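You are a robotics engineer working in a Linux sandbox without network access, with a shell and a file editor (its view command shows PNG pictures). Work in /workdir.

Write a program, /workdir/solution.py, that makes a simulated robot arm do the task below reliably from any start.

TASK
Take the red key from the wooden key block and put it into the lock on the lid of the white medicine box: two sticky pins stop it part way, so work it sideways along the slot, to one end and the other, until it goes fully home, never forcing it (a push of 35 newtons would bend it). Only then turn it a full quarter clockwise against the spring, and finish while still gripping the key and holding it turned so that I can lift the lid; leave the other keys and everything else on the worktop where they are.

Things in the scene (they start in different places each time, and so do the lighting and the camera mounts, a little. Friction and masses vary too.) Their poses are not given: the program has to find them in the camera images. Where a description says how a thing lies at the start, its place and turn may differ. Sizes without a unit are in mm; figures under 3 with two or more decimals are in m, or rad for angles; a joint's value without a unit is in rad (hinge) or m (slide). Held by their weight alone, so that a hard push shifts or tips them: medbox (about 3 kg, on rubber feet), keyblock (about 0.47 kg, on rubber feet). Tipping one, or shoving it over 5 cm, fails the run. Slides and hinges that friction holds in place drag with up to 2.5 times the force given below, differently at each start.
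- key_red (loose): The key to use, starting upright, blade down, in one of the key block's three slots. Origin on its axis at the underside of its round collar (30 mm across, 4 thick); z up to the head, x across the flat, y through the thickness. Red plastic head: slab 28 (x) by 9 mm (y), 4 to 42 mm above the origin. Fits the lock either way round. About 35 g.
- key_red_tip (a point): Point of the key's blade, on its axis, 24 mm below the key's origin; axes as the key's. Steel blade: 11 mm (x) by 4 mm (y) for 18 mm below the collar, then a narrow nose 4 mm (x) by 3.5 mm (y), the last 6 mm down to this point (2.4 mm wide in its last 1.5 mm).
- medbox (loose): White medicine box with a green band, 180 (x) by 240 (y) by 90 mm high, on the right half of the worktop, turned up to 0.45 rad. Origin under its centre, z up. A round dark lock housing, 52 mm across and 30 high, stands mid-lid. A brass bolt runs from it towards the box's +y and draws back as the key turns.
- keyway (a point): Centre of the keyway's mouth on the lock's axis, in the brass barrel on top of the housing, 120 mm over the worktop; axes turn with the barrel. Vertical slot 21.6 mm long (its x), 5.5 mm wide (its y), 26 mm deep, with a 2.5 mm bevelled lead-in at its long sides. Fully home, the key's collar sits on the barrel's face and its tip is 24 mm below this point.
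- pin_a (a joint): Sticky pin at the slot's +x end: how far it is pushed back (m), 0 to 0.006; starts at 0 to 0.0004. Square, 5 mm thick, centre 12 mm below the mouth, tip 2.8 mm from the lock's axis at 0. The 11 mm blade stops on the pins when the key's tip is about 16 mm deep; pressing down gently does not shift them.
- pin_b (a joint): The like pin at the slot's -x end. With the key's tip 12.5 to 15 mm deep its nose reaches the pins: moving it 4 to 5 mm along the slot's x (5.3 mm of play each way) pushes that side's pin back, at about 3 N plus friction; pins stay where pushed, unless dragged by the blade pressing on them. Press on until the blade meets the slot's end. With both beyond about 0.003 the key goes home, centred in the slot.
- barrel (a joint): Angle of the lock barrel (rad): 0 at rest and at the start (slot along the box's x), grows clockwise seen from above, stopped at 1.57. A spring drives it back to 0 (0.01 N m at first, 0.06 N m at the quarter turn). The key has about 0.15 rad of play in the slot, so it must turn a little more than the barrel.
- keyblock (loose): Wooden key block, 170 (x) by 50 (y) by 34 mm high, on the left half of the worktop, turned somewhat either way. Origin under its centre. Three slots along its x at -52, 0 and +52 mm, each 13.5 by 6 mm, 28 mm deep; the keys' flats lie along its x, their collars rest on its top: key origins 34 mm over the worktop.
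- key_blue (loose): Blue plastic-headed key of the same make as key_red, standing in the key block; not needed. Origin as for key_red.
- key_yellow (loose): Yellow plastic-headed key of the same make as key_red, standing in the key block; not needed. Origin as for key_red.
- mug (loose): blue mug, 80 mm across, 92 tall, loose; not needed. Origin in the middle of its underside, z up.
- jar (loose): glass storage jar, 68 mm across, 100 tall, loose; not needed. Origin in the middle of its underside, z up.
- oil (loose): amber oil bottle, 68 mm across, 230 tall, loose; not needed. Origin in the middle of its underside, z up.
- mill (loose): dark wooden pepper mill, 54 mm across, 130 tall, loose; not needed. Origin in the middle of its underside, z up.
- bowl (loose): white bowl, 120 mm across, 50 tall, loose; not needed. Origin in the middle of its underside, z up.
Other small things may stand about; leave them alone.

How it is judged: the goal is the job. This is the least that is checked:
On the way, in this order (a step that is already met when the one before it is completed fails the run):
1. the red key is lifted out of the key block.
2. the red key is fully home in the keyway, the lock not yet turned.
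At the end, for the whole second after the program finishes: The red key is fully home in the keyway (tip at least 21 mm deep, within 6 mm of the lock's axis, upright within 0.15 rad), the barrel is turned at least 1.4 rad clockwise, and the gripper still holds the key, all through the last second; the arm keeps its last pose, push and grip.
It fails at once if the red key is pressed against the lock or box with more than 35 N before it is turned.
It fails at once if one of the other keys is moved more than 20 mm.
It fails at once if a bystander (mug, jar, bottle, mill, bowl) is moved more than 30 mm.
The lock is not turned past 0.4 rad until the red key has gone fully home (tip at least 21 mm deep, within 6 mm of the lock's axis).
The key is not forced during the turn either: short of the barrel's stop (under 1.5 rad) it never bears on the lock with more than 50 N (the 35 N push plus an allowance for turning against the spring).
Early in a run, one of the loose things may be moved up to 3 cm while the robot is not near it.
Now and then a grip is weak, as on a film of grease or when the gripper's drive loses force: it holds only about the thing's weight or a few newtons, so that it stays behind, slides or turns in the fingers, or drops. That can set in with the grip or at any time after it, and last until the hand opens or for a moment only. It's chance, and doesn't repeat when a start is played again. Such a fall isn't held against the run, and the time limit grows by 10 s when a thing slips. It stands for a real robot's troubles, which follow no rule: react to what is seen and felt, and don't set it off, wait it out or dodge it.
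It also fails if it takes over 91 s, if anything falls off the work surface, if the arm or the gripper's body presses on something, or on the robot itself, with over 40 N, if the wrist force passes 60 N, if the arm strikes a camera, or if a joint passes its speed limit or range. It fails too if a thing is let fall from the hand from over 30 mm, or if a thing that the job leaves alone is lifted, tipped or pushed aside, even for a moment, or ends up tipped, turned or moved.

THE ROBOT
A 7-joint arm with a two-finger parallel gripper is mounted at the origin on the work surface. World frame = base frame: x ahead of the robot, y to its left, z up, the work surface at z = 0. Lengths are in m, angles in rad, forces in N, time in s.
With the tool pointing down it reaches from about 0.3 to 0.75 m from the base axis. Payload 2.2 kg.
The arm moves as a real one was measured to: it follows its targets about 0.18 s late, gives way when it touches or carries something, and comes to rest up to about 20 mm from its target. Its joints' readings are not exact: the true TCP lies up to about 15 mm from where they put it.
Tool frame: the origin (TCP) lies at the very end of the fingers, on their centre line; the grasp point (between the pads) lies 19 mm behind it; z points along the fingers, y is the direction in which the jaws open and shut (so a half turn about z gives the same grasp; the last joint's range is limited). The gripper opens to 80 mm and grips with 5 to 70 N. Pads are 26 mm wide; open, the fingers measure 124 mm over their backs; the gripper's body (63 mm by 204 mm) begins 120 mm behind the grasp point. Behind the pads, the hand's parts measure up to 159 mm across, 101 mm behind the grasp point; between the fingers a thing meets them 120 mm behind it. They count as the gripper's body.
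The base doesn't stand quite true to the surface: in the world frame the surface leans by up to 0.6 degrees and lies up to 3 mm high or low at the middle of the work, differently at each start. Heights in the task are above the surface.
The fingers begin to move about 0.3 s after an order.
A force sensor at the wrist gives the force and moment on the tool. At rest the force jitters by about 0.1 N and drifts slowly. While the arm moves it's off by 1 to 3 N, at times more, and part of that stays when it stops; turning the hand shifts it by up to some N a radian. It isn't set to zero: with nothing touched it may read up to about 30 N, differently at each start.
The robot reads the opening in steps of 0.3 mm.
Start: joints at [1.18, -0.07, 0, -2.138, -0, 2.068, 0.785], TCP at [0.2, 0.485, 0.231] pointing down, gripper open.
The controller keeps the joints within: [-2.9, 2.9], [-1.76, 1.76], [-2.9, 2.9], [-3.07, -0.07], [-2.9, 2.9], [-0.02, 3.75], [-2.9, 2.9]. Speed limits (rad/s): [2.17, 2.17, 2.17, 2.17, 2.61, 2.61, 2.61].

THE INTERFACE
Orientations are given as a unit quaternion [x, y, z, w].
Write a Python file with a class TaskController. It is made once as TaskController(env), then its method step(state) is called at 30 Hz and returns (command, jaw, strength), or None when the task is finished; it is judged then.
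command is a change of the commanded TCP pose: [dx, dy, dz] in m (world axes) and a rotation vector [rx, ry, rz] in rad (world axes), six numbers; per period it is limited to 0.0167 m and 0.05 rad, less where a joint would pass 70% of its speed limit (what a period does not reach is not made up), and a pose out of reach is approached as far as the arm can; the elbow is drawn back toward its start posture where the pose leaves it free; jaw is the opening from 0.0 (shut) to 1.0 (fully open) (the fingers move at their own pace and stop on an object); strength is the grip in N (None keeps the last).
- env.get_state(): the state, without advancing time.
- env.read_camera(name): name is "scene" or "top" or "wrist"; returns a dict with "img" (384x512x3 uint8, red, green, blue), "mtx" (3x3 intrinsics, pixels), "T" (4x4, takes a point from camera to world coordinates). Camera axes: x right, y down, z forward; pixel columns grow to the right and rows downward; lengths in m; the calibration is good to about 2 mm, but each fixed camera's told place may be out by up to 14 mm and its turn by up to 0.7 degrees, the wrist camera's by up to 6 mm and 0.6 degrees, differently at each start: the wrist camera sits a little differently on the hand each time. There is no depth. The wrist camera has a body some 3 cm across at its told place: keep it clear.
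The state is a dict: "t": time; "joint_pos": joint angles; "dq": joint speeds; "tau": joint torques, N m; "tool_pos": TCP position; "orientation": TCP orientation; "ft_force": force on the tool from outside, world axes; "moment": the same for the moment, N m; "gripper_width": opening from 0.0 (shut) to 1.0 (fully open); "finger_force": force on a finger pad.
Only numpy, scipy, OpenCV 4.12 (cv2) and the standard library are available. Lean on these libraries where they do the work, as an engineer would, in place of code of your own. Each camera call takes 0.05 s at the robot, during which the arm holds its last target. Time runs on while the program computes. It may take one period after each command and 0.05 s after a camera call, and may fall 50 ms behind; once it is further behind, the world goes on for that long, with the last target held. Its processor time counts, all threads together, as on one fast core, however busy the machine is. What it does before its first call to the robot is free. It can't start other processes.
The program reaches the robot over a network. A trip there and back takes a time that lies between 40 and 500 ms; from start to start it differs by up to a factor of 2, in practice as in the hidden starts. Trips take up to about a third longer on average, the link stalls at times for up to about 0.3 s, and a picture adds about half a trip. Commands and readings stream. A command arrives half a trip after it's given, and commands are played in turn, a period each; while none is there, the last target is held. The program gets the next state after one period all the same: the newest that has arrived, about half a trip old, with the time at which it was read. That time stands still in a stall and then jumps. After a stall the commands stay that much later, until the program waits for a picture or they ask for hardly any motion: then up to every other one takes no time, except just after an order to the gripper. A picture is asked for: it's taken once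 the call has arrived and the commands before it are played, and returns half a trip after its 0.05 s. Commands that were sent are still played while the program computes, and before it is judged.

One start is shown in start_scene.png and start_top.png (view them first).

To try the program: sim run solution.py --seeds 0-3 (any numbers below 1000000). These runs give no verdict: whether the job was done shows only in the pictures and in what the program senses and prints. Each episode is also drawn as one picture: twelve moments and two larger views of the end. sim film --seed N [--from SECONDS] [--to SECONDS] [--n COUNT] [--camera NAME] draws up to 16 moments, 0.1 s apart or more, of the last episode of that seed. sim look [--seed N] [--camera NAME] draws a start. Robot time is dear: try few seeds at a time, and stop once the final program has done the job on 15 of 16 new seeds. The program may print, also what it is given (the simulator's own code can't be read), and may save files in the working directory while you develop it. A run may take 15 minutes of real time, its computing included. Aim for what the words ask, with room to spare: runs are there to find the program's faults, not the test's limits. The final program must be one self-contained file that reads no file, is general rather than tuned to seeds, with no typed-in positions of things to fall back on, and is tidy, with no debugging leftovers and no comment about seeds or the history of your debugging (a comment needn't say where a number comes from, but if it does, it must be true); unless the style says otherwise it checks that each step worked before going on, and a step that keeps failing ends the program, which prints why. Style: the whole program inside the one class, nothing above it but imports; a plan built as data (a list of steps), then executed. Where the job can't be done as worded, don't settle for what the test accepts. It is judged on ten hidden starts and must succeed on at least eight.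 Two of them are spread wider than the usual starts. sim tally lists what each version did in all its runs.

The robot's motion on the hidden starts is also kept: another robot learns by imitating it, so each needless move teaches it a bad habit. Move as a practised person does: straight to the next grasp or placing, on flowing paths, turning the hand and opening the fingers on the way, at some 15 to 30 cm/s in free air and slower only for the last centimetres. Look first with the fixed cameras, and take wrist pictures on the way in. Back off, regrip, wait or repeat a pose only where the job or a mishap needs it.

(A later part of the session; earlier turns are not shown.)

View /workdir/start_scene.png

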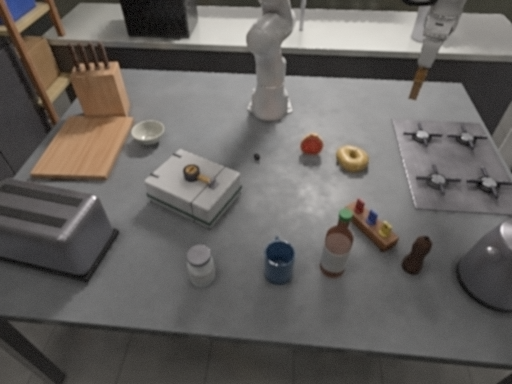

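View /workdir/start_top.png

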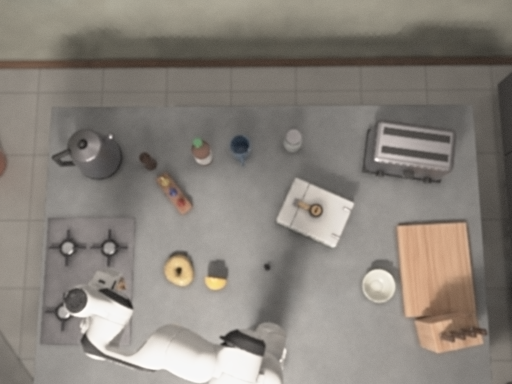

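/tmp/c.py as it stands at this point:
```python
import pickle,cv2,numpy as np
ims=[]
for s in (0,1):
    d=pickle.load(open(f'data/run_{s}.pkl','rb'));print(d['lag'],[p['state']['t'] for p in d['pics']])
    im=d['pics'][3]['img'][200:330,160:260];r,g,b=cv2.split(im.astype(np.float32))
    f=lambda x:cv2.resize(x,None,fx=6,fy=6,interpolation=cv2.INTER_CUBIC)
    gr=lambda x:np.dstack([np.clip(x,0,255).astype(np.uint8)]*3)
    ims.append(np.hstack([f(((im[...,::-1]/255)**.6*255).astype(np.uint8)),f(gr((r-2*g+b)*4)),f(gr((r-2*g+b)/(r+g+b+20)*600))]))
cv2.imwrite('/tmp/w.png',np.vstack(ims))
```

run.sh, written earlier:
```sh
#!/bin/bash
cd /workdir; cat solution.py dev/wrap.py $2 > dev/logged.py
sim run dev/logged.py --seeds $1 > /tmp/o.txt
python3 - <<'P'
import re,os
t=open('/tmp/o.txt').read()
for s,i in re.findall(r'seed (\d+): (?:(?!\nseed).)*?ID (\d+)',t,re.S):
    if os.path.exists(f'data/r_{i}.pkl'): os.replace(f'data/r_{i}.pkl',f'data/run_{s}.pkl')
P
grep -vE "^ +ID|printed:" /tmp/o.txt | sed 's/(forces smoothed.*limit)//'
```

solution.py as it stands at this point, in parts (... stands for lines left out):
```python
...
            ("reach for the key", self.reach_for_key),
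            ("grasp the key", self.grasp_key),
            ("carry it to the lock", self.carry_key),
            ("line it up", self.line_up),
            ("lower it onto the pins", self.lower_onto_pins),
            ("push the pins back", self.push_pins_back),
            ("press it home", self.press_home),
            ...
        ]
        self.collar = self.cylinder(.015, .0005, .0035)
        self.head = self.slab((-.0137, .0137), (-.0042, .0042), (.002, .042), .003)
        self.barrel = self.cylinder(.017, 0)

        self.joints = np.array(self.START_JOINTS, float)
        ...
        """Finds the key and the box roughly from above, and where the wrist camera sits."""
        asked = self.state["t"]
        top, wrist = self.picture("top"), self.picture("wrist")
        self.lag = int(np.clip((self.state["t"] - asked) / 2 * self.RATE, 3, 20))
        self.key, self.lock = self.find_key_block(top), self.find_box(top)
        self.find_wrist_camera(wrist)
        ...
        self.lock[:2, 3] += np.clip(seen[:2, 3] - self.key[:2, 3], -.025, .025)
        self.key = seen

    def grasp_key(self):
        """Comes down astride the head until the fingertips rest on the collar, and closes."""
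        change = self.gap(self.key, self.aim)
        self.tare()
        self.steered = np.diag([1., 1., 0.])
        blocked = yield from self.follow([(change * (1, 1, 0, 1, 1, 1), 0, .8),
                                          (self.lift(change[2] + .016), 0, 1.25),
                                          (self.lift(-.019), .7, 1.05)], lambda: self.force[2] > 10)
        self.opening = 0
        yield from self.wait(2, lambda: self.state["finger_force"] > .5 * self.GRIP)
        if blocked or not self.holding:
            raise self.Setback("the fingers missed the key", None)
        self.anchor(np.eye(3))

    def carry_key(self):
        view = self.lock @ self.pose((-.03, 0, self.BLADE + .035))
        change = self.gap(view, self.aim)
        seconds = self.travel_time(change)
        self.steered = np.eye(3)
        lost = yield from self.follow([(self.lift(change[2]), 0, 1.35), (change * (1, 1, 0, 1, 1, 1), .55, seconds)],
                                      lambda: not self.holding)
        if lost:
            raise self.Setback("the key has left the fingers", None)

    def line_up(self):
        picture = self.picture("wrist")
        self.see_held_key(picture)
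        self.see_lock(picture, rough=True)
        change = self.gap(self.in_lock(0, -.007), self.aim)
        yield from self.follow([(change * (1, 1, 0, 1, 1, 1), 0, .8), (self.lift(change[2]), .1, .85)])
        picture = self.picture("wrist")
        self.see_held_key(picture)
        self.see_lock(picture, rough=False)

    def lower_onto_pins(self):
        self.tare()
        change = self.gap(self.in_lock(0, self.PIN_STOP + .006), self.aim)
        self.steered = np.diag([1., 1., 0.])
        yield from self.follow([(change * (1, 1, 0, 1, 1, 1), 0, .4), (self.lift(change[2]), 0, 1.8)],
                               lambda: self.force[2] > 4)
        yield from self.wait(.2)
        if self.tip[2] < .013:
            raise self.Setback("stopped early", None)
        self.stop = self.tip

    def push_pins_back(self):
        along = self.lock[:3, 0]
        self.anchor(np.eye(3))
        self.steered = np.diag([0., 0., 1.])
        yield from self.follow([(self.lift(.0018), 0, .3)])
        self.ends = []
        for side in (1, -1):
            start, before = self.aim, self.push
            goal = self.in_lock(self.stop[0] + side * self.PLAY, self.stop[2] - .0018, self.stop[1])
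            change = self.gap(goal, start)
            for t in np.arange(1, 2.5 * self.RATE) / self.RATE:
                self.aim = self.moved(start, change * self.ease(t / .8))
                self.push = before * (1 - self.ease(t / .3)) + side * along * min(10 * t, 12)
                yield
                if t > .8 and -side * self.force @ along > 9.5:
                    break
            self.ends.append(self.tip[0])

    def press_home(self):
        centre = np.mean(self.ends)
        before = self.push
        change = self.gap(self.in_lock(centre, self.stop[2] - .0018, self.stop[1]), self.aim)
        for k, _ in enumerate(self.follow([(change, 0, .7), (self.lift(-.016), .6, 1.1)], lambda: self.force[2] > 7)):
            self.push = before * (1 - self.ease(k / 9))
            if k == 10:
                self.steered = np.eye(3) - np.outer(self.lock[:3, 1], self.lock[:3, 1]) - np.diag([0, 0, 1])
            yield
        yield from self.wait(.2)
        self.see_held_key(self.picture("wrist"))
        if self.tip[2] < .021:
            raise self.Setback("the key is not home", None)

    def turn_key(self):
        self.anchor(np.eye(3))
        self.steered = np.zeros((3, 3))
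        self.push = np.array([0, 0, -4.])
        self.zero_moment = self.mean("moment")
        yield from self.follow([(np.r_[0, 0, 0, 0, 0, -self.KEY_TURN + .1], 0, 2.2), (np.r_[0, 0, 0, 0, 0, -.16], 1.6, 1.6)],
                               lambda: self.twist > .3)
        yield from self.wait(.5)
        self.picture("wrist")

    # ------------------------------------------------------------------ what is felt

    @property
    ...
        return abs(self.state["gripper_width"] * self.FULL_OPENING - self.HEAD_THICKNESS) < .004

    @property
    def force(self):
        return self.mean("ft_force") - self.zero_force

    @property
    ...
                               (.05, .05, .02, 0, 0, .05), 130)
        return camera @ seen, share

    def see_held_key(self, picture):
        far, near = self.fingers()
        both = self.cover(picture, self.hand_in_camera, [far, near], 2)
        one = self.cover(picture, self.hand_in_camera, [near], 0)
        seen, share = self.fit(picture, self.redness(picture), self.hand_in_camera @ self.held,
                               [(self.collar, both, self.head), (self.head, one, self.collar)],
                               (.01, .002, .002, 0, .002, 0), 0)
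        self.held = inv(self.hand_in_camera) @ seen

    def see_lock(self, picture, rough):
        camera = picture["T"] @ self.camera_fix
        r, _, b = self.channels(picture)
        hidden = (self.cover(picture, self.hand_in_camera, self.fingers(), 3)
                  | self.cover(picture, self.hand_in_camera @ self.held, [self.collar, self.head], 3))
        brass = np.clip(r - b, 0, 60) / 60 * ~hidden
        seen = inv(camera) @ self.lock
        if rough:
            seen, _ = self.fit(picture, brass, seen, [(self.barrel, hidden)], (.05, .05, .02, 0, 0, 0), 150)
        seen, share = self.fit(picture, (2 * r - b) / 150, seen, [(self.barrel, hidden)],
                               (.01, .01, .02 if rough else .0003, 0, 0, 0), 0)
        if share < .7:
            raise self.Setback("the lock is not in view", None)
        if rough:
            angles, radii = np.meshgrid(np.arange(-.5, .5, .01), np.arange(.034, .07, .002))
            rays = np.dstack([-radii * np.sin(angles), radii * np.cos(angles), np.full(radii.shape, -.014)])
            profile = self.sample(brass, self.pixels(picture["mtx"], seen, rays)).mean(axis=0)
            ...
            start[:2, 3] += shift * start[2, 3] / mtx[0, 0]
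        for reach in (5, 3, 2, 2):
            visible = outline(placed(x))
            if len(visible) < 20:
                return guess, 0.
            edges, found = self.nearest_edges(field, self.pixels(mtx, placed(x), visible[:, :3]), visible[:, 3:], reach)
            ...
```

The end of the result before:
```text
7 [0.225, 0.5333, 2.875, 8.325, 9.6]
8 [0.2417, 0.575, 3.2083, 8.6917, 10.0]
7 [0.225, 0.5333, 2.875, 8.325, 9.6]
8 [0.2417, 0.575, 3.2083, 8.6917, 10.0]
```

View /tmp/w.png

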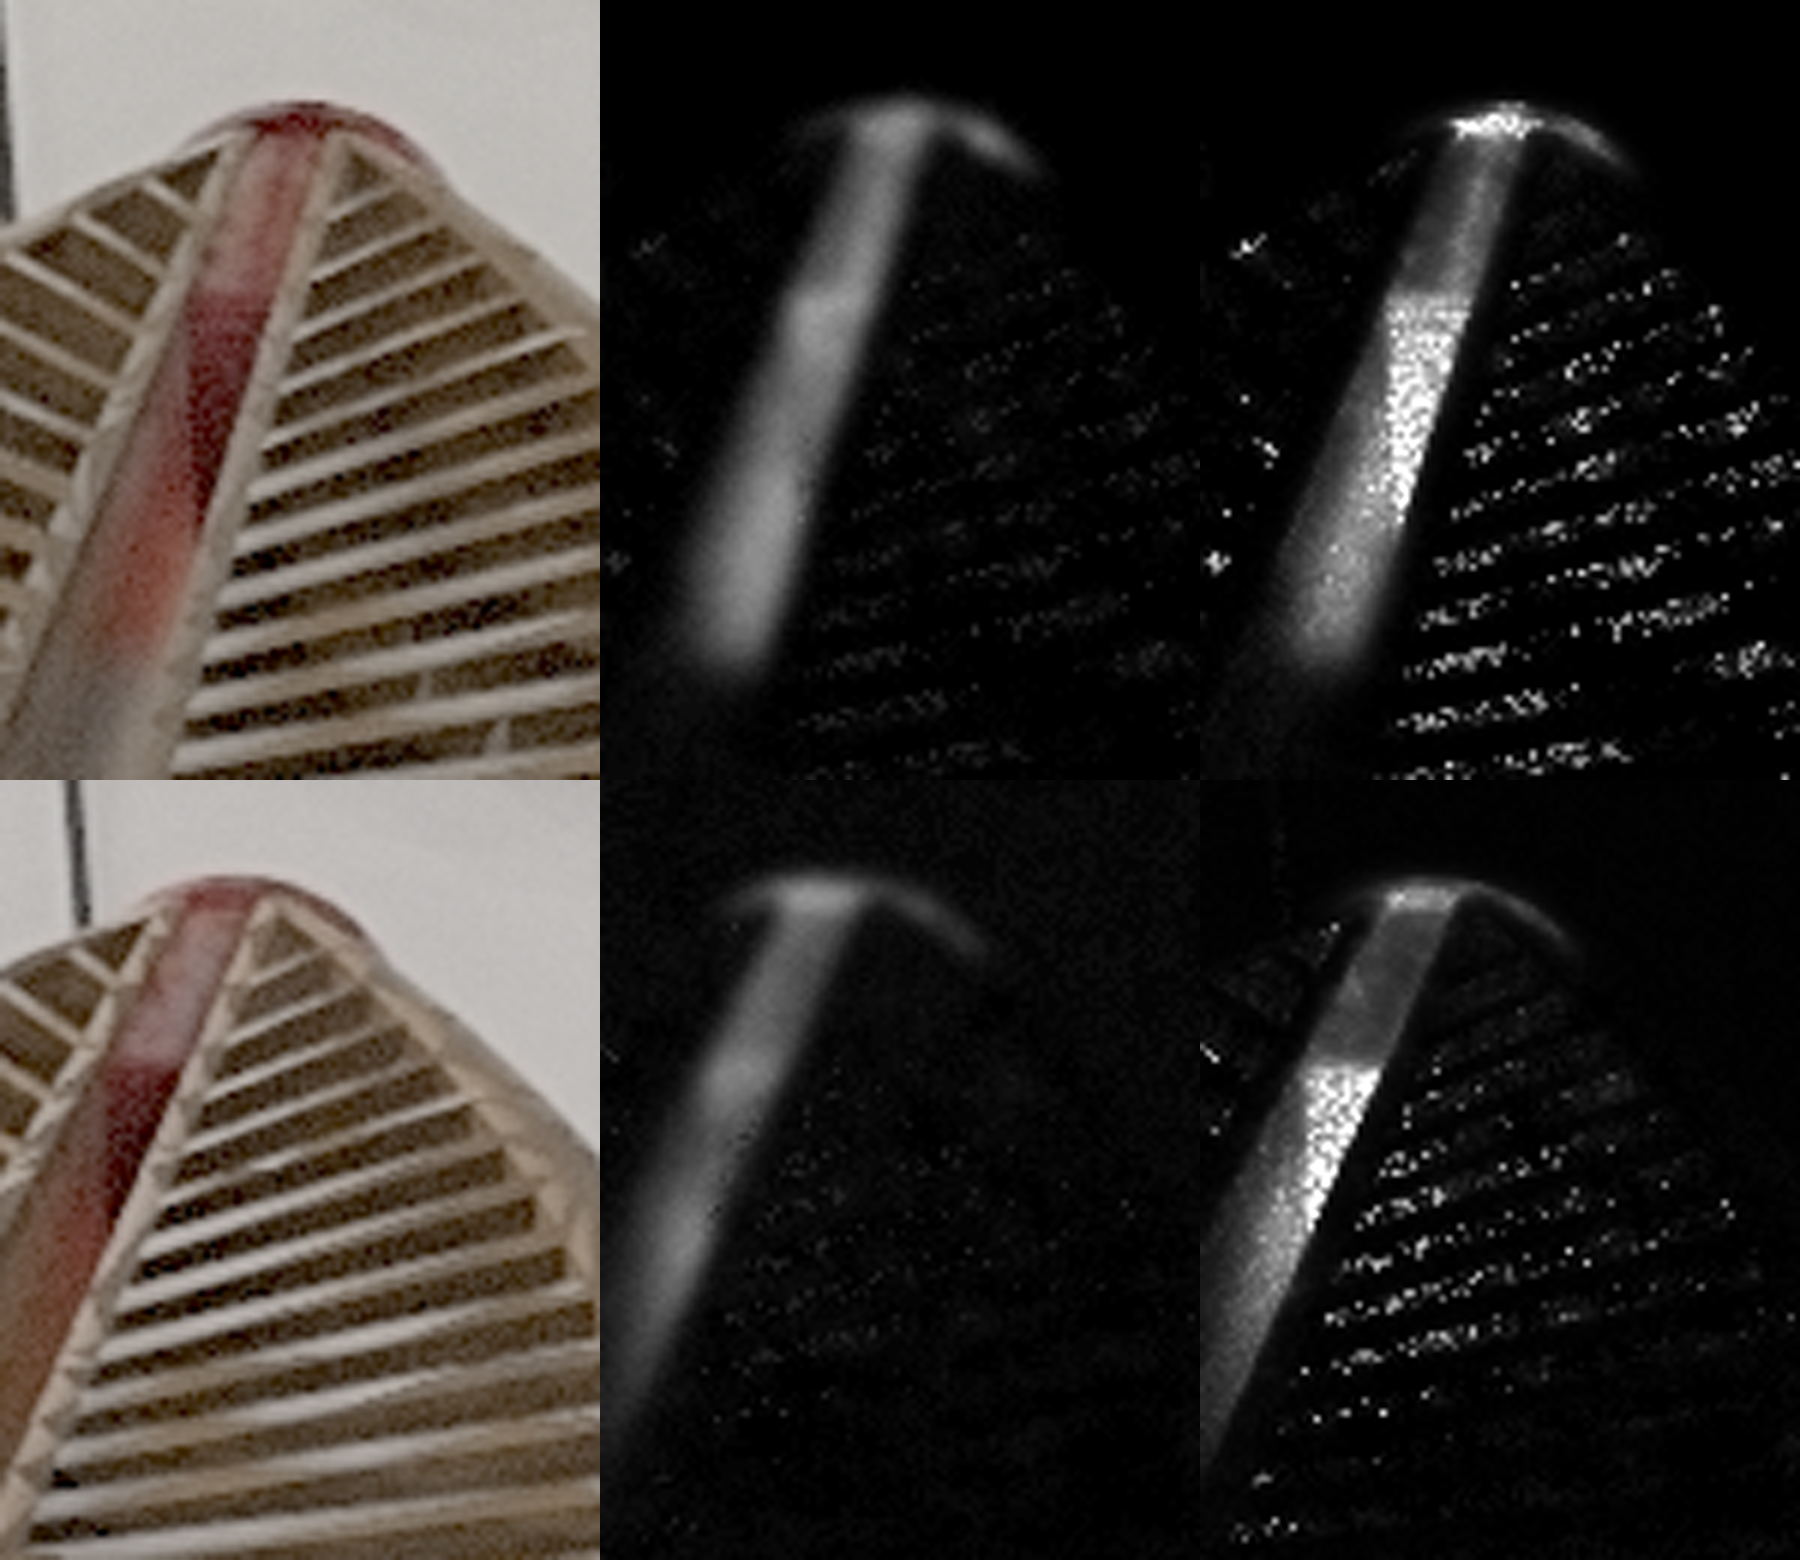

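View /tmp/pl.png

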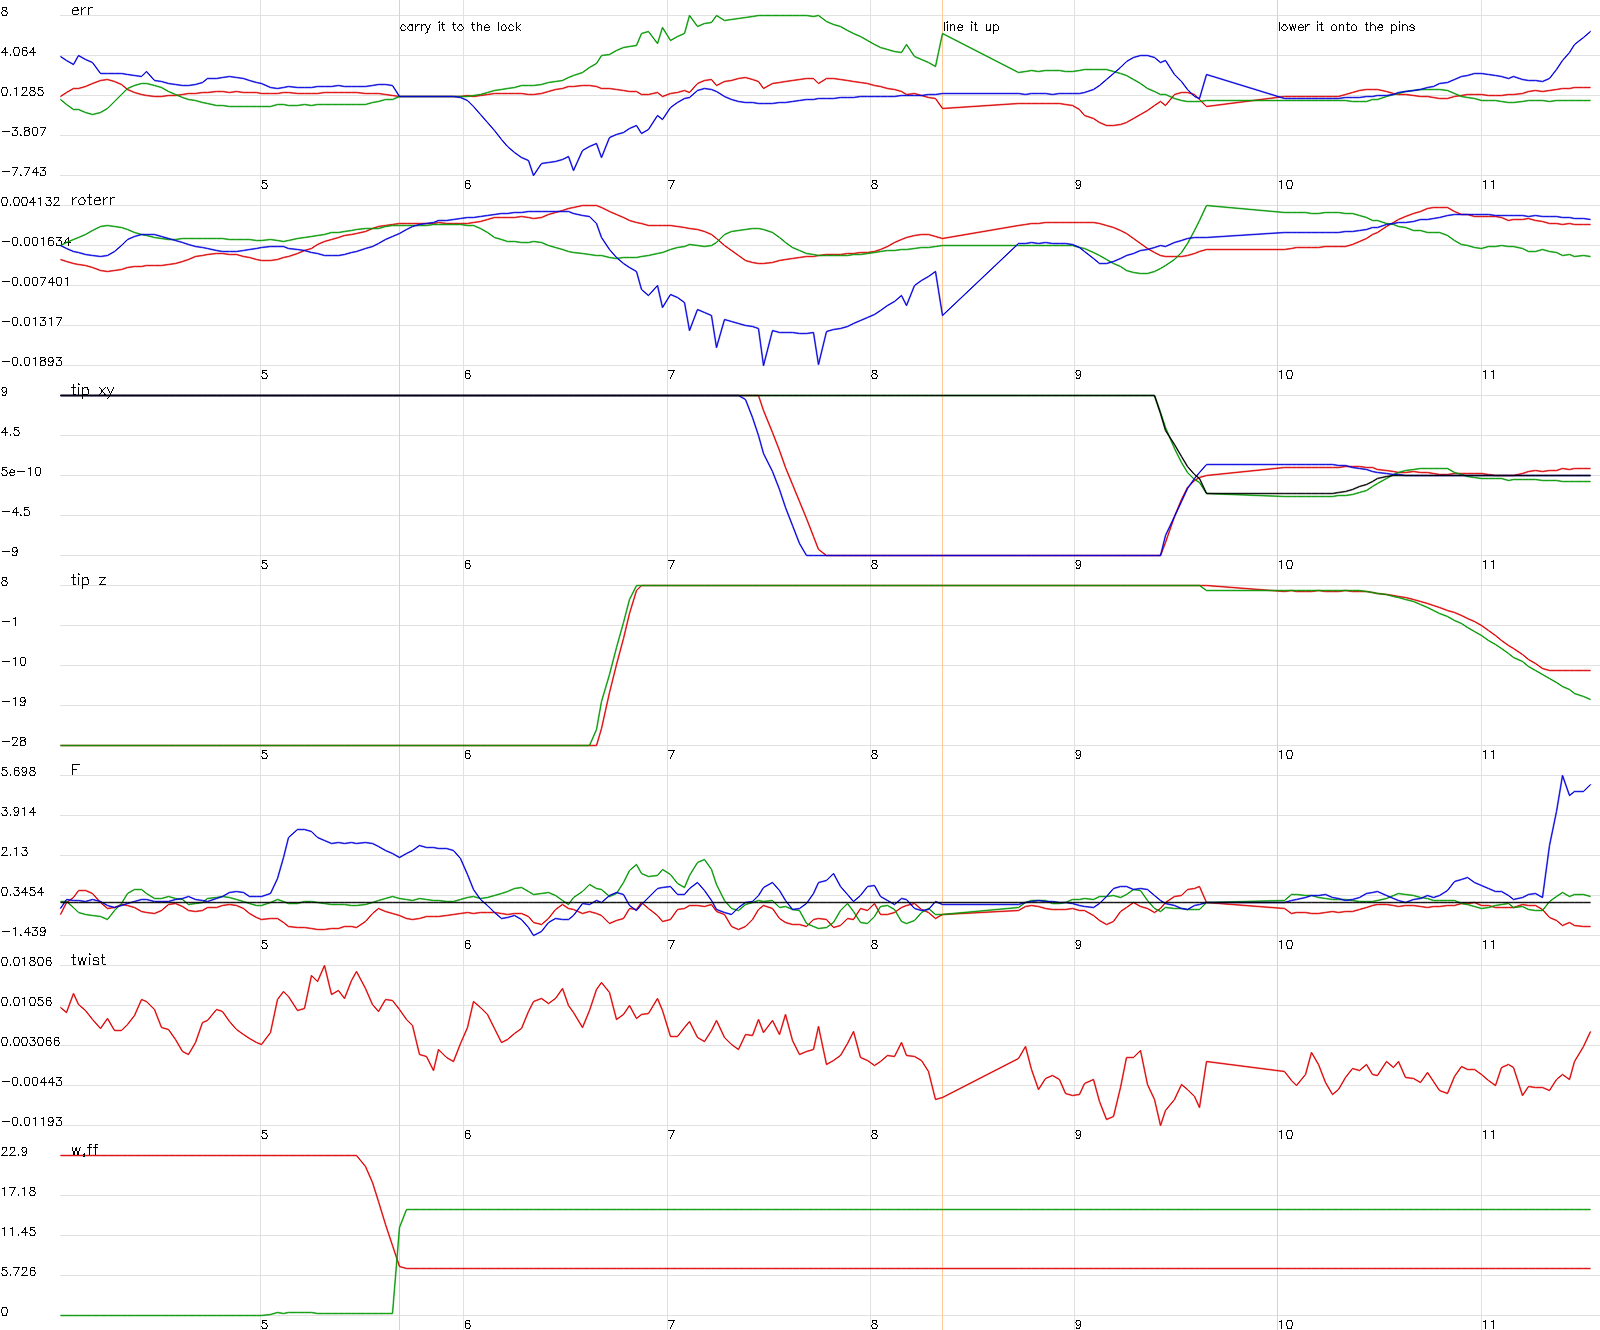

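```bash
cd /workdir; python3 - <<'E'
s=open('solution.py').read()
a=s.index("    def grasp_key");b=s.index("    # ------------------------------------------------------------------ what is felt")
s=s[:a]+'''    def grasp_key(self):
        """Comes down astride the head until the fingertips rest on the collar, and closes."""
        change = self.gap(self.key, self.aim)
        self.tare()
        self.steered = np.diag([1., 1., 0.])
        strokes = [(change * (1, 1, 0, 1, 1, 1), 0, .8), (self.lift(change[2] + .016), 0, 1.25), (self.lift(-.02), .7, 1.05)]
        for period, _ in enumerate(self.follow(strokes, lambda: self.force[2] > 12)):
            if period > 1.4 * self.RATE:
                self.opening = 0
            yield
        yield from self.wait(2, lambda: self.state["finger_force"] > .5 * self.GRIP)
        if not self.holding:
            raise self.Setback("the fingers missed the key", None)
        self.anchor(np.eye(3))

    def carry_key(self):
        view = self.lock @ self.pose((-.025, 0, self.BLADE + .035))
        change = self.gap(view, self.aim)
        seconds = self.travel_time(change)
        self.steered = np.eye(3)
        lost = yield from self.follow([(self.lift(change[2]), 0, 1.35), (change * (1, 1, 0, 1, 1, 1), .55, seconds)],
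                                      lambda: not self.holding)
        if lost:
            raise self.Setback("the key has left the fingers", None)

    def lower_onto_pins(self):
        picture = self.picture("wrist")
        self.see_held_key(picture)
        self.see_lock(picture)
        self.tare()
        change = self.gap(self.in_lock(0, -.008), self.aim)
        self.steered = np.diag([1., 1., 0.])
        yield from self.follow([(change * (1, 1, 0, 1, 1, 1), 0, .8), (self.lift(change[2]), .1, .9),
                                (self.lift(-.008 - self.PIN_STOP - .007), .65, 1.7)], lambda: self.force[2] > 9)
        yield from self.wait(.6, lambda: self.force[2] > 4 and self.still)
        if self.tip[2] < .005:
            raise self.Setback("stopped early", None)

    def push_pins_back(self):
        along = self.lock[:3, 0]
        self.stop = self.tip
        self.anchor(np.eye(3))
        self.steered = np.diag([0., 0., 1.])
        yield from self.follow([(self.lift(.0018), 0, .3)])
        self.ends = []
        for side in (1, -1):
            start, before = self.aim, self.push
            goal = self.in_lock(self.stop[0] + side * self.PLAY, self.stop[2] - .0018, self.stop[1])
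            change = self.gap(goal, start)
            for t in np.arange(1, 2.5 * self.RATE) / self.RATE:
                self.aim = self.moved(start, change * self.ease(t / .8))
                self.push = before * (1 - self.ease(t / .3)) + side * along * min(10 * t, 12)
                yield
                if t > .8 and -side * self.force @ along > 9.5 and self.still:
                    break
            self.ends.append(self.tip[0])

    def press_home(self):
        centre = np.mean(self.ends)
        before = self.push
        change = self.gap(self.in_lock(centre, self.stop[2] - .0018, self.stop[1]), self.aim)
        for k, _ in enumerate(self.follow([(change, 0, .7), (self.lift(-.017), .6, 1.1)], lambda: self.force[2] > 9)):
            self.push = before * (1 - self.ease(k / 9))
            if k == 10:
                self.steered = np.outer(self.lock[:3, 0], self.lock[:3, 0])
            yield
        yield from self.wait(.6, lambda: self.force[2] > 4 and self.still)
        self.picture("wrist")
        if self.tip[2] < .0175:
            raise self.Setback("the key is not home", "push the pins back")

    def turn_key(self):
        self.anchor(np.eye(3))
        self.steered = np.zeros((3, 3))
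        self.push = np.array([0, 0, -4.])
        self.zero_moment = self.mean("moment")
        yield from self.follow([(np.r_[0, 0, 0, 0, 0, -self.KEY_TURN + .1], 0, 2.2), (np.r_[0, 0, 0, 0, 0, -.16], 1.6, 1.6)],
                               lambda: self.twist > .3)
        yield from self.wait(.5)
        self.picture("wrist")

'''+s[b:]
s=s.replace('''            ("line it up", self.line_up),\n''','')
s=s.replace('''    @property
    def force(self):''','''    @property
    def still(self):
        first, last = self.readings[0], self.readings[-1]
        return norm(last["tool_pos"] - first["tool_pos"]) < .003 * (last["t"] - first["t"])

    @property
    def force(self):''')
s=s.replace("/ 2 * self.RATE, 3, 20))","/ 2 * self.RATE + 1.5, 3, 20))")
a=s.index("    def see_held_key");b=s.index("    def fit(")
s=s[:a]+'''    def see_held_key(self, picture):
        fingers = self.cover(picture, self.hand_in_camera, self.fingers(), 1)
        dark = -sum(self.channels(picture)) / 300
        seen, share = self.fit(picture, dark, self.hand_in_camera @ self.held, [(self.collar, fingers)],
                               (.003, .0005, 0, 0, 0, 0), 0)
        self.held = inv(self.hand_in_camera) @ seen

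    def see_lock(self, picture):
        camera = picture["T"] @ self.camera_fix
        r, _, b = self.channels(picture)
        hidden = (self.cover(picture, self.hand_in_camera, self.fingers(), 3)
                  | self.cover(picture, self.hand_in_camera @ self.held, [self.collar, self.head], 3))
        brass = np.clip(r - b, 0, 60) / 60 * ~hidden
        seen, _ = self.fit(picture, brass, inv(camera) @ self.lock, [(self.barrel, hidden)], (.05, .05, .02, 0, 0, 0), 150)
        seen, share = self.fit(picture, (2 * r - b) / 150, seen, [(self.barrel, hidden)], (.01, .01, .02, 0, 0, 0), 0)
        if share < .7:
            raise self.Setback("the lock is not in view", None)
        angles, radii = np.meshgrid(np.arange(-.5, .5, .01), np.arange(.034, .07, .002))
        rays = np.dstack([-radii * np.sin(angles), radii * np.cos(angles), np.full(radii.shape, -.014)])
        profile = self.sample(brass, self.pixels(picture["mtx"], seen, rays)).mean(axis=0)
        bolt = np.clip(profile - (profile.max() + profile.min()) / 2, 0, None)
        self.lock = camera @ seen @ self.pose(rotvec=(0, 0, np.average(angles[0], weights=bolt + 1e-9)))

'''+s[b:]
s=s.replace("self.cylinder(.017, 0)","self.cylinder(.0168, 0)").replace("if len(visible) < 20","if len(visible) < 12")
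open('solution.py','w').write(s)
E
dev/run.sh 0-1; python3 dev/show.py 0 8
```

View /tmp/pl.png

View /tmp/w.png

```text
seed 0: ran (21.15 s, 0.19 s of it while the program computed)
  peaks : {'wrist_N': 11.43, 'joint_speed': 0.53}
        0.8 survey                   tip [-558.6  374.   -80. ] F [ 0.  0. -0.] w 80.0 ff 0 held [0. 0. 4. 0.]
        2.8 reach for the key        tip [-264.8  303.    -0.7] F [ 0.8 -1.1 -0.7] w 22.9 ff 0 held [0. 0. 4. 0.]
        5.0 grasp the key            tip [-242.9  314.4  100.8] F [-0.4  0.3  5.6] w 7.0 ff 61 held [0. 0. 4. 0.]
        7.7 carry it to the lock     tip [-28.    3.  -34.7] F [-0.1 -0.5  0. ] w 7.0 ff 61 held [0. 0. 4. 0.]
       10.3 lower it onto the pins   tip [ 1.2 -0.  12.2] F [-1.8 -0.1  7.3] w 7.0 ff 61 held [-0.6 -0.2  4.  -0. ]
       13.7 push the pins back       tip [-6.  -0.1 11.3] F [ 8.5 -4.5  0.1] w 7.0 ff 61 held [-0.6 -0.2  4.  -0. ]
       15.8 press it home            tip [ 0.9  0.1 20.4] F [-1.8 -0.1  5.2] w 7.0 ff 62 held [-0.6 -0.2  4.  -0. ]
       19.8 turn it                  tip [ 1.1 -1.2 20.3] F [-3.6 -0.1  7.1] w 7.0 ff 62 held [-0.6 -0.2  4.  -0. ]
    The key is home, turned and held.
seed 1: ran (21.94 s, 0.21 s of it while the program computed)
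  peaks : {'wrist_N': 11.08, 'joint_speed': 0.51}
        0.8 survey                   tip [-186.1  674.8  -80. ] F [-0.   0.   0.1] w 80.0 ff 0 held [0. 0. 4. 0.]
        3.2 reach for the key        tip [ -4.7 425.9  -0.3] F [-0.6  0.1  0. ] w 22.9 ff 0 held [0. 0. 4. 0.]
        5.4 grasp the key            tip [ 30.  371.7 104.5] F [-0.5  0.1  2.6] w 7.0 ff 51 held [0. 0. 4. 0.]
        8.0 carry it to the lock     tip [-24.   6. -35.] F [ 0.5 -0.4  0.2] w 6.6 ff 60 held [0. 0. 4. 0.]
       10.7 lower it onto the pins   tip [ 1.2 -0.1 14.4] F [-0.7  0.3  4.1] w 6.6 ff 60 held [-1.6  0.4  4.  -0. ]
       13.8 push the pins back       tip [-6.5 -0.7 13.3] F [ 9.   3.9 -1. ] w 6.6 ff 61 held [-1.6  0.4  4.  -0. ]
       16.5 press it home            tip [ 1.3  0.1 22.5] F [-0.6 -0.1  2.8] w 6.6 ff 61 held [-1.6  0.4  4.  -0. ]
       20.6 turn it                  tip [-0.1 -0.2 22.8] F [0.1 0.4 4.1] w 6.6 ff 61 held [-1.6  0.4  4.  -0. ]
    The key is home, turned and held.
seed 0 drawn, picture: /workdir/pics/film_29_0.png
seed 1 drawn, picture: /workdir/pics/film_29_1.png
2 run
2 reach for the key q 1.00 [455.8 290.3  39.7]
3 lower it onto the pins q 0.95 [514.5 -86.2 178.9]
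3 lower it onto the pins q 1.00 [ 545.  -118.1  125.8]
3 lower it onto the pins q 1.00 [ 544.8 -117.9  123.7]
```

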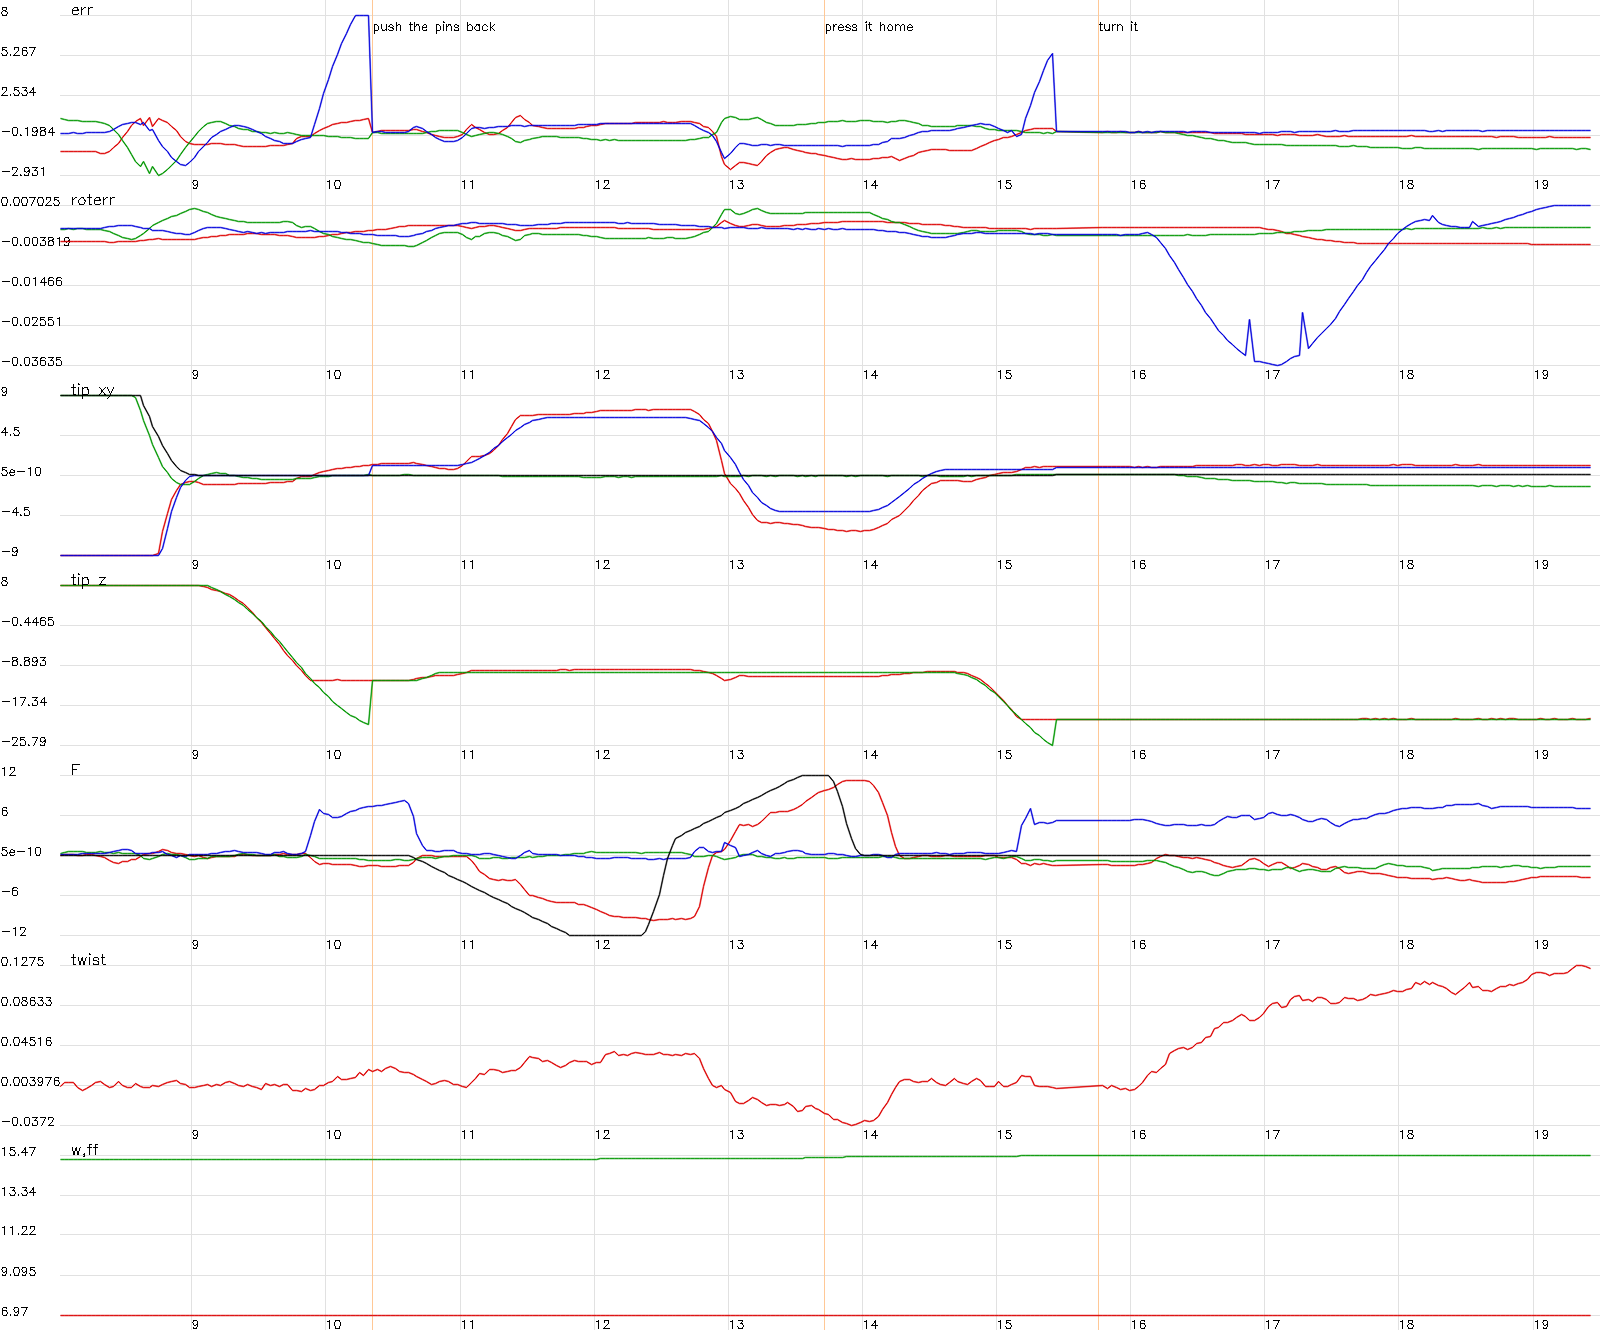

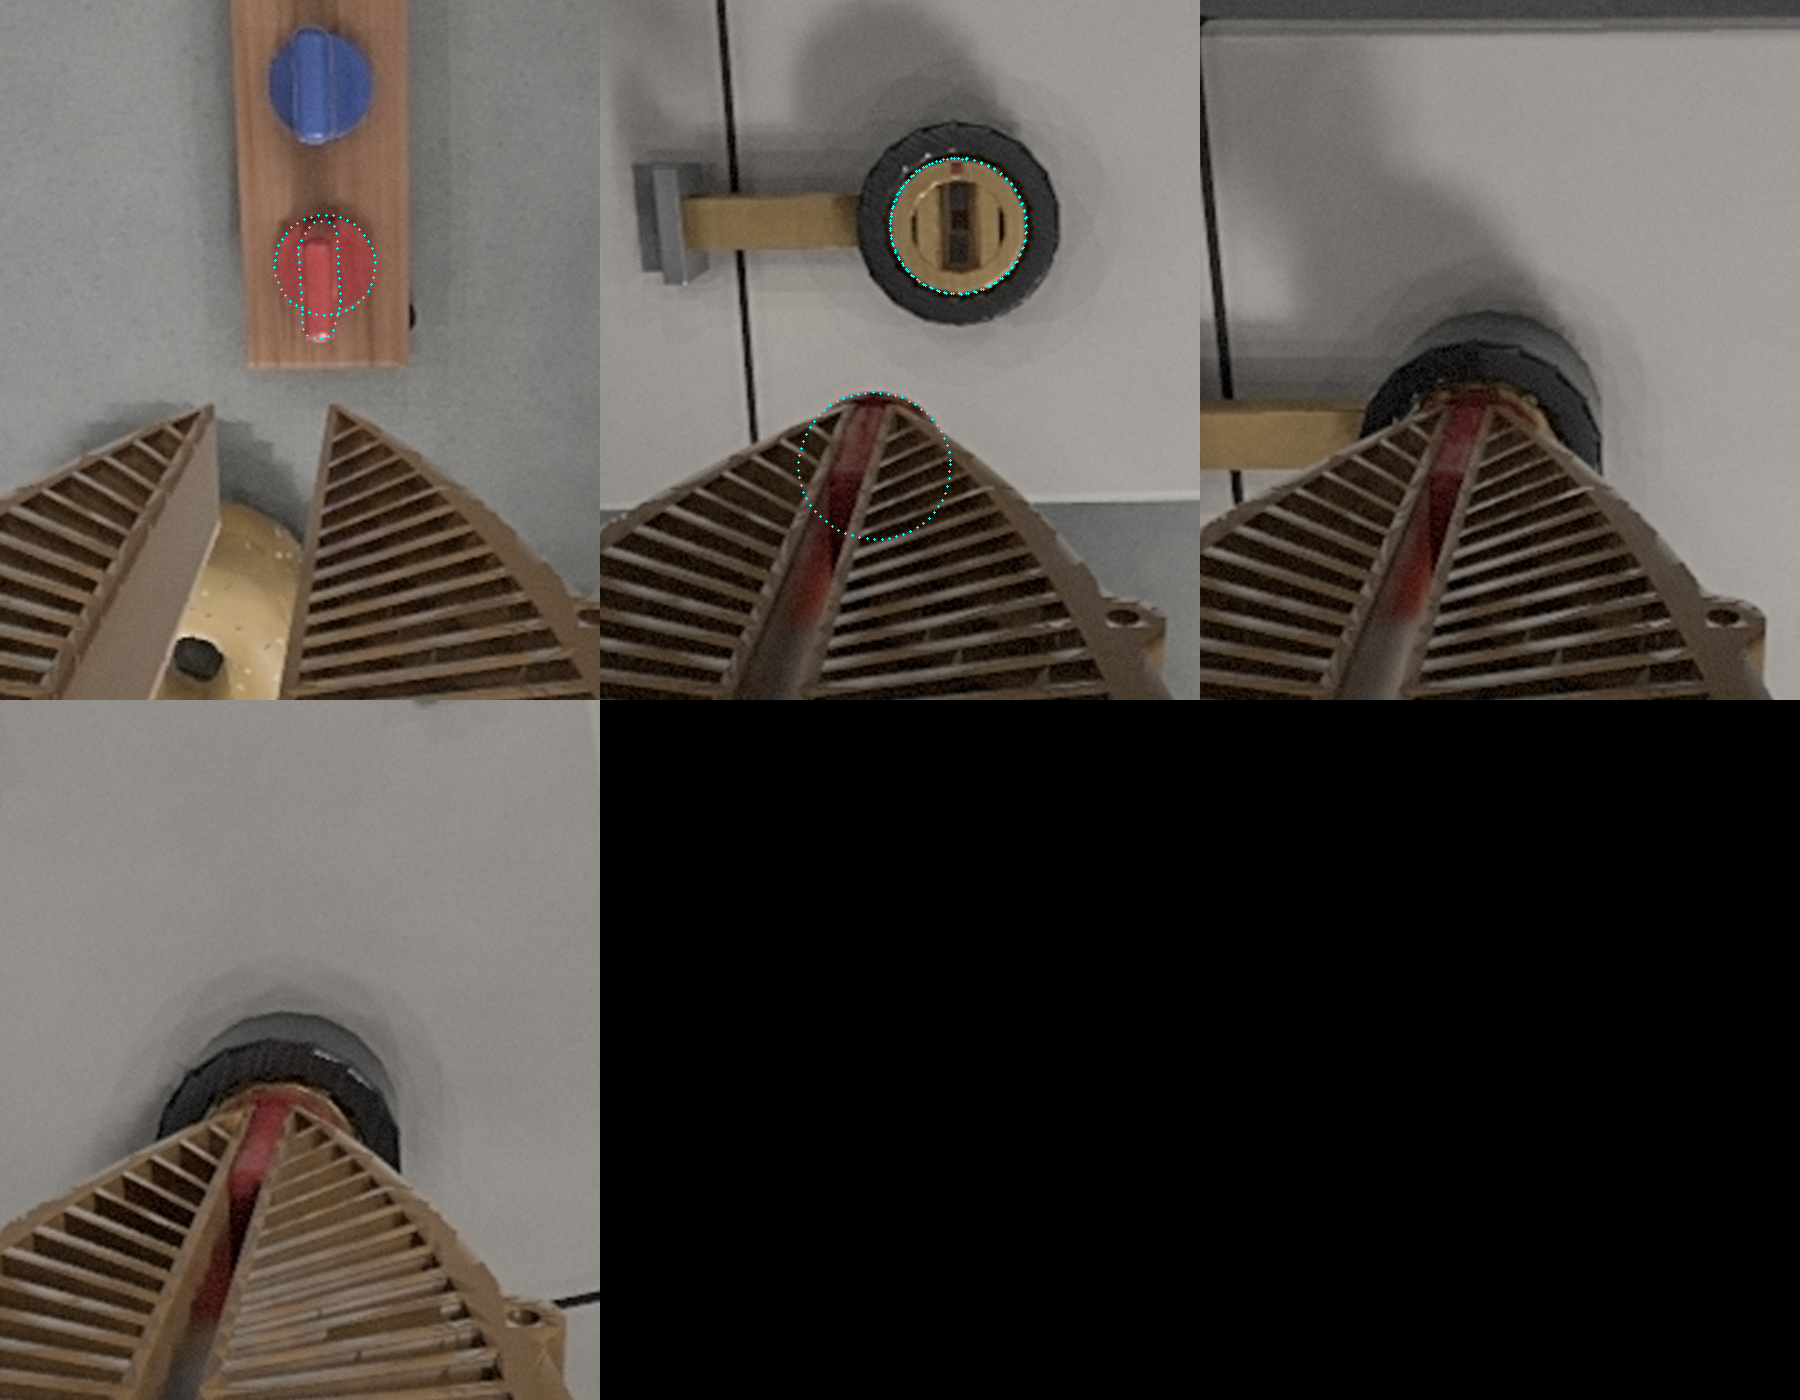

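View /workdir/pics/film_29_1.png

```bash
cd /workdir; cat > /tmp/c.py <<'E'
import pickle,numpy as np,sys
from scipy.spatial.transform import Rotation as R
for s in sys.argv[1:]:
    d=pickle.load(open(f'data/run_{s}.pkl','rb'));t0=d['marks'][-1][0]
    for l in [l for l in d['log'] if l['t']>t0+1.4][::5]:
        M=d['lock'][:3,:3].T@R.from_quat(l['orientation']).as_matrix();print(s,'%.2f turn %.3f tw %.3f q7 %.3f'%(l['t'],-np.arctan2(M[1,0],M[0,0]),l['tw'],l['joint_pos'][6]),l['jc'][6].round(3))
E
python3 /tmp/c.py 0 1
```

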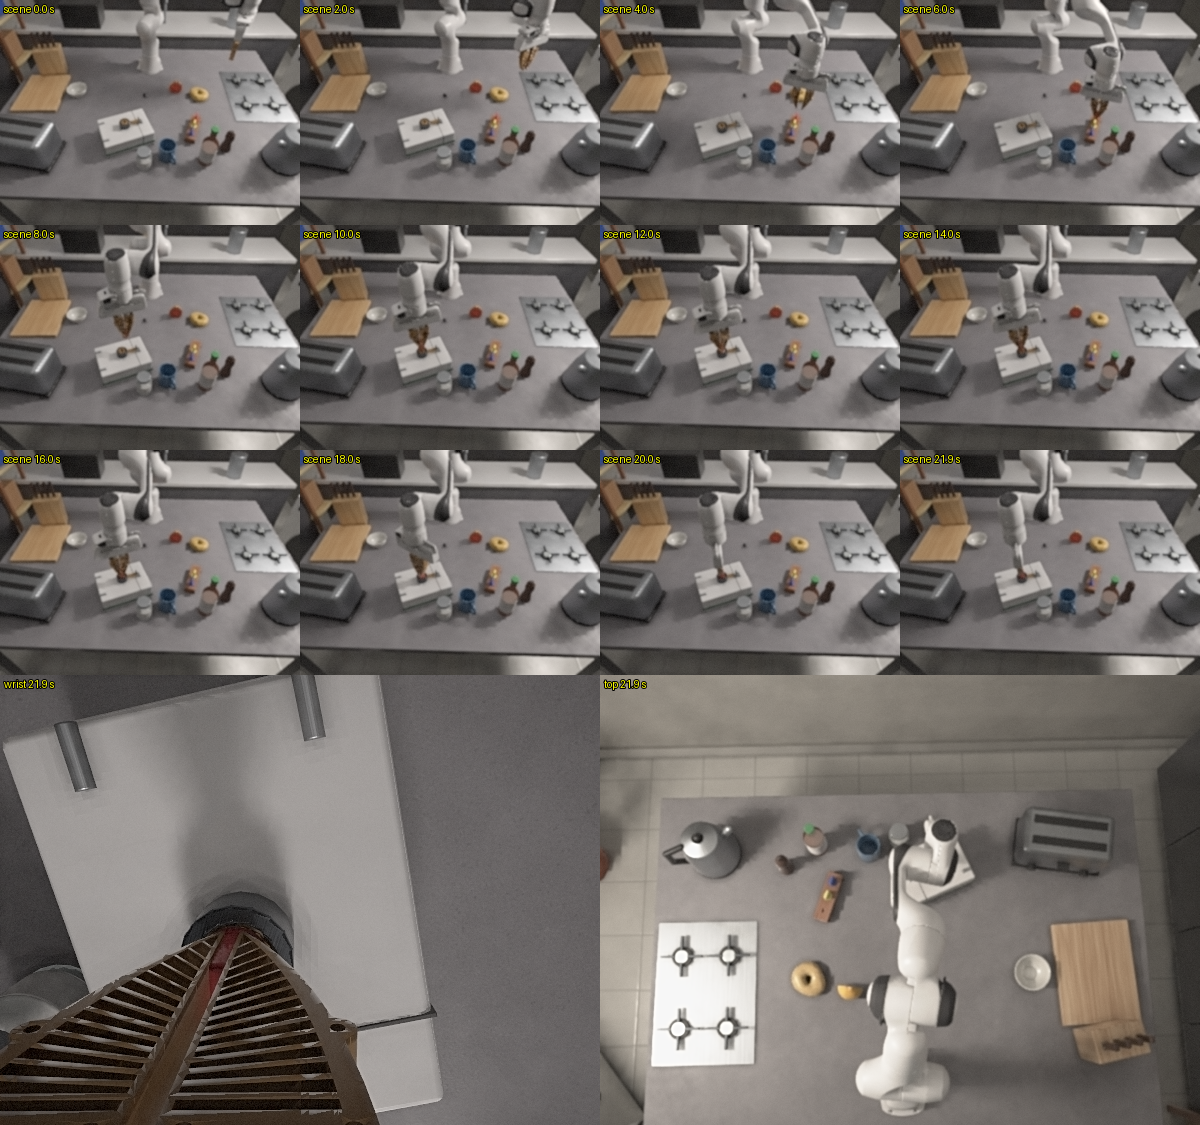

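```text
0 17.19 turn 0.937 tw 0.092 q7 1.938 2.43
0 17.36 turn 1.153 tw 0.090 q7 2.155 2.551
0 17.52 turn 1.339 tw 0.088 q7 2.342 2.624
0 17.69 turn 1.480 tw 0.091 q7 2.483 2.663
0 17.86 turn 1.573 tw 0.097 q7 2.575 2.686
0 18.02 turn 1.626 tw 0.101 q7 2.628 2.719
0 18.19 turn 1.656 tw 0.110 q7 2.658 2.75
0 18.36 turn 1.686 tw 0.103 q7 2.689 2.776
0 18.52 turn 1.718 tw 0.109 q7 2.720 2.792
0 18.69 turn 1.744 tw 0.100 q7 2.747 2.798
0 18.86 turn 1.763 tw 0.107 q7 2.766 2.798
0 19.02 turn 1.772 tw 0.120 q7 2.774 2.793
0 19.19 turn 1.773 tw 0.119 q7 2.776 2.799
0 19.36 turn 1.773 tw 0.128 q7 2.776 2.799
1 17.91 turn 0.865 tw 0.079 q7 1.039 1.539
1 18.07 turn 1.088 tw 0.093 q7 1.253 1.67
1 18.24 turn 1.285 tw 0.105 q7 1.443 1.754
1 18.41 turn 1.441 tw 0.113 q7 1.595 1.795
1 18.57 turn 1.544 tw 0.126 q7 1.696 1.825
1 18.74 turn 1.611 tw 0.142 q7 1.761 1.858
1 18.91 turn 1.645 tw 0.134 q7 1.795 1.892
1 19.07 turn 1.675 tw 0.144 q7 1.824 1.92
1 19.24 turn 1.707 tw 0.152 q7 1.857 1.94
1 19.41 turn 1.737 tw 0.155 q7 1.886 1.95
1 19.57 turn 1.759 tw 0.151 q7 1.909 1.952
1 19.74 turn 1.772 tw 0.149 q7 1.922 1.955
1 19.91 turn 1.775 tw 0.148 q7 1.928 1.958
1 20.07 turn 1.775 tw 0.145 q7 1.931 1.96
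```

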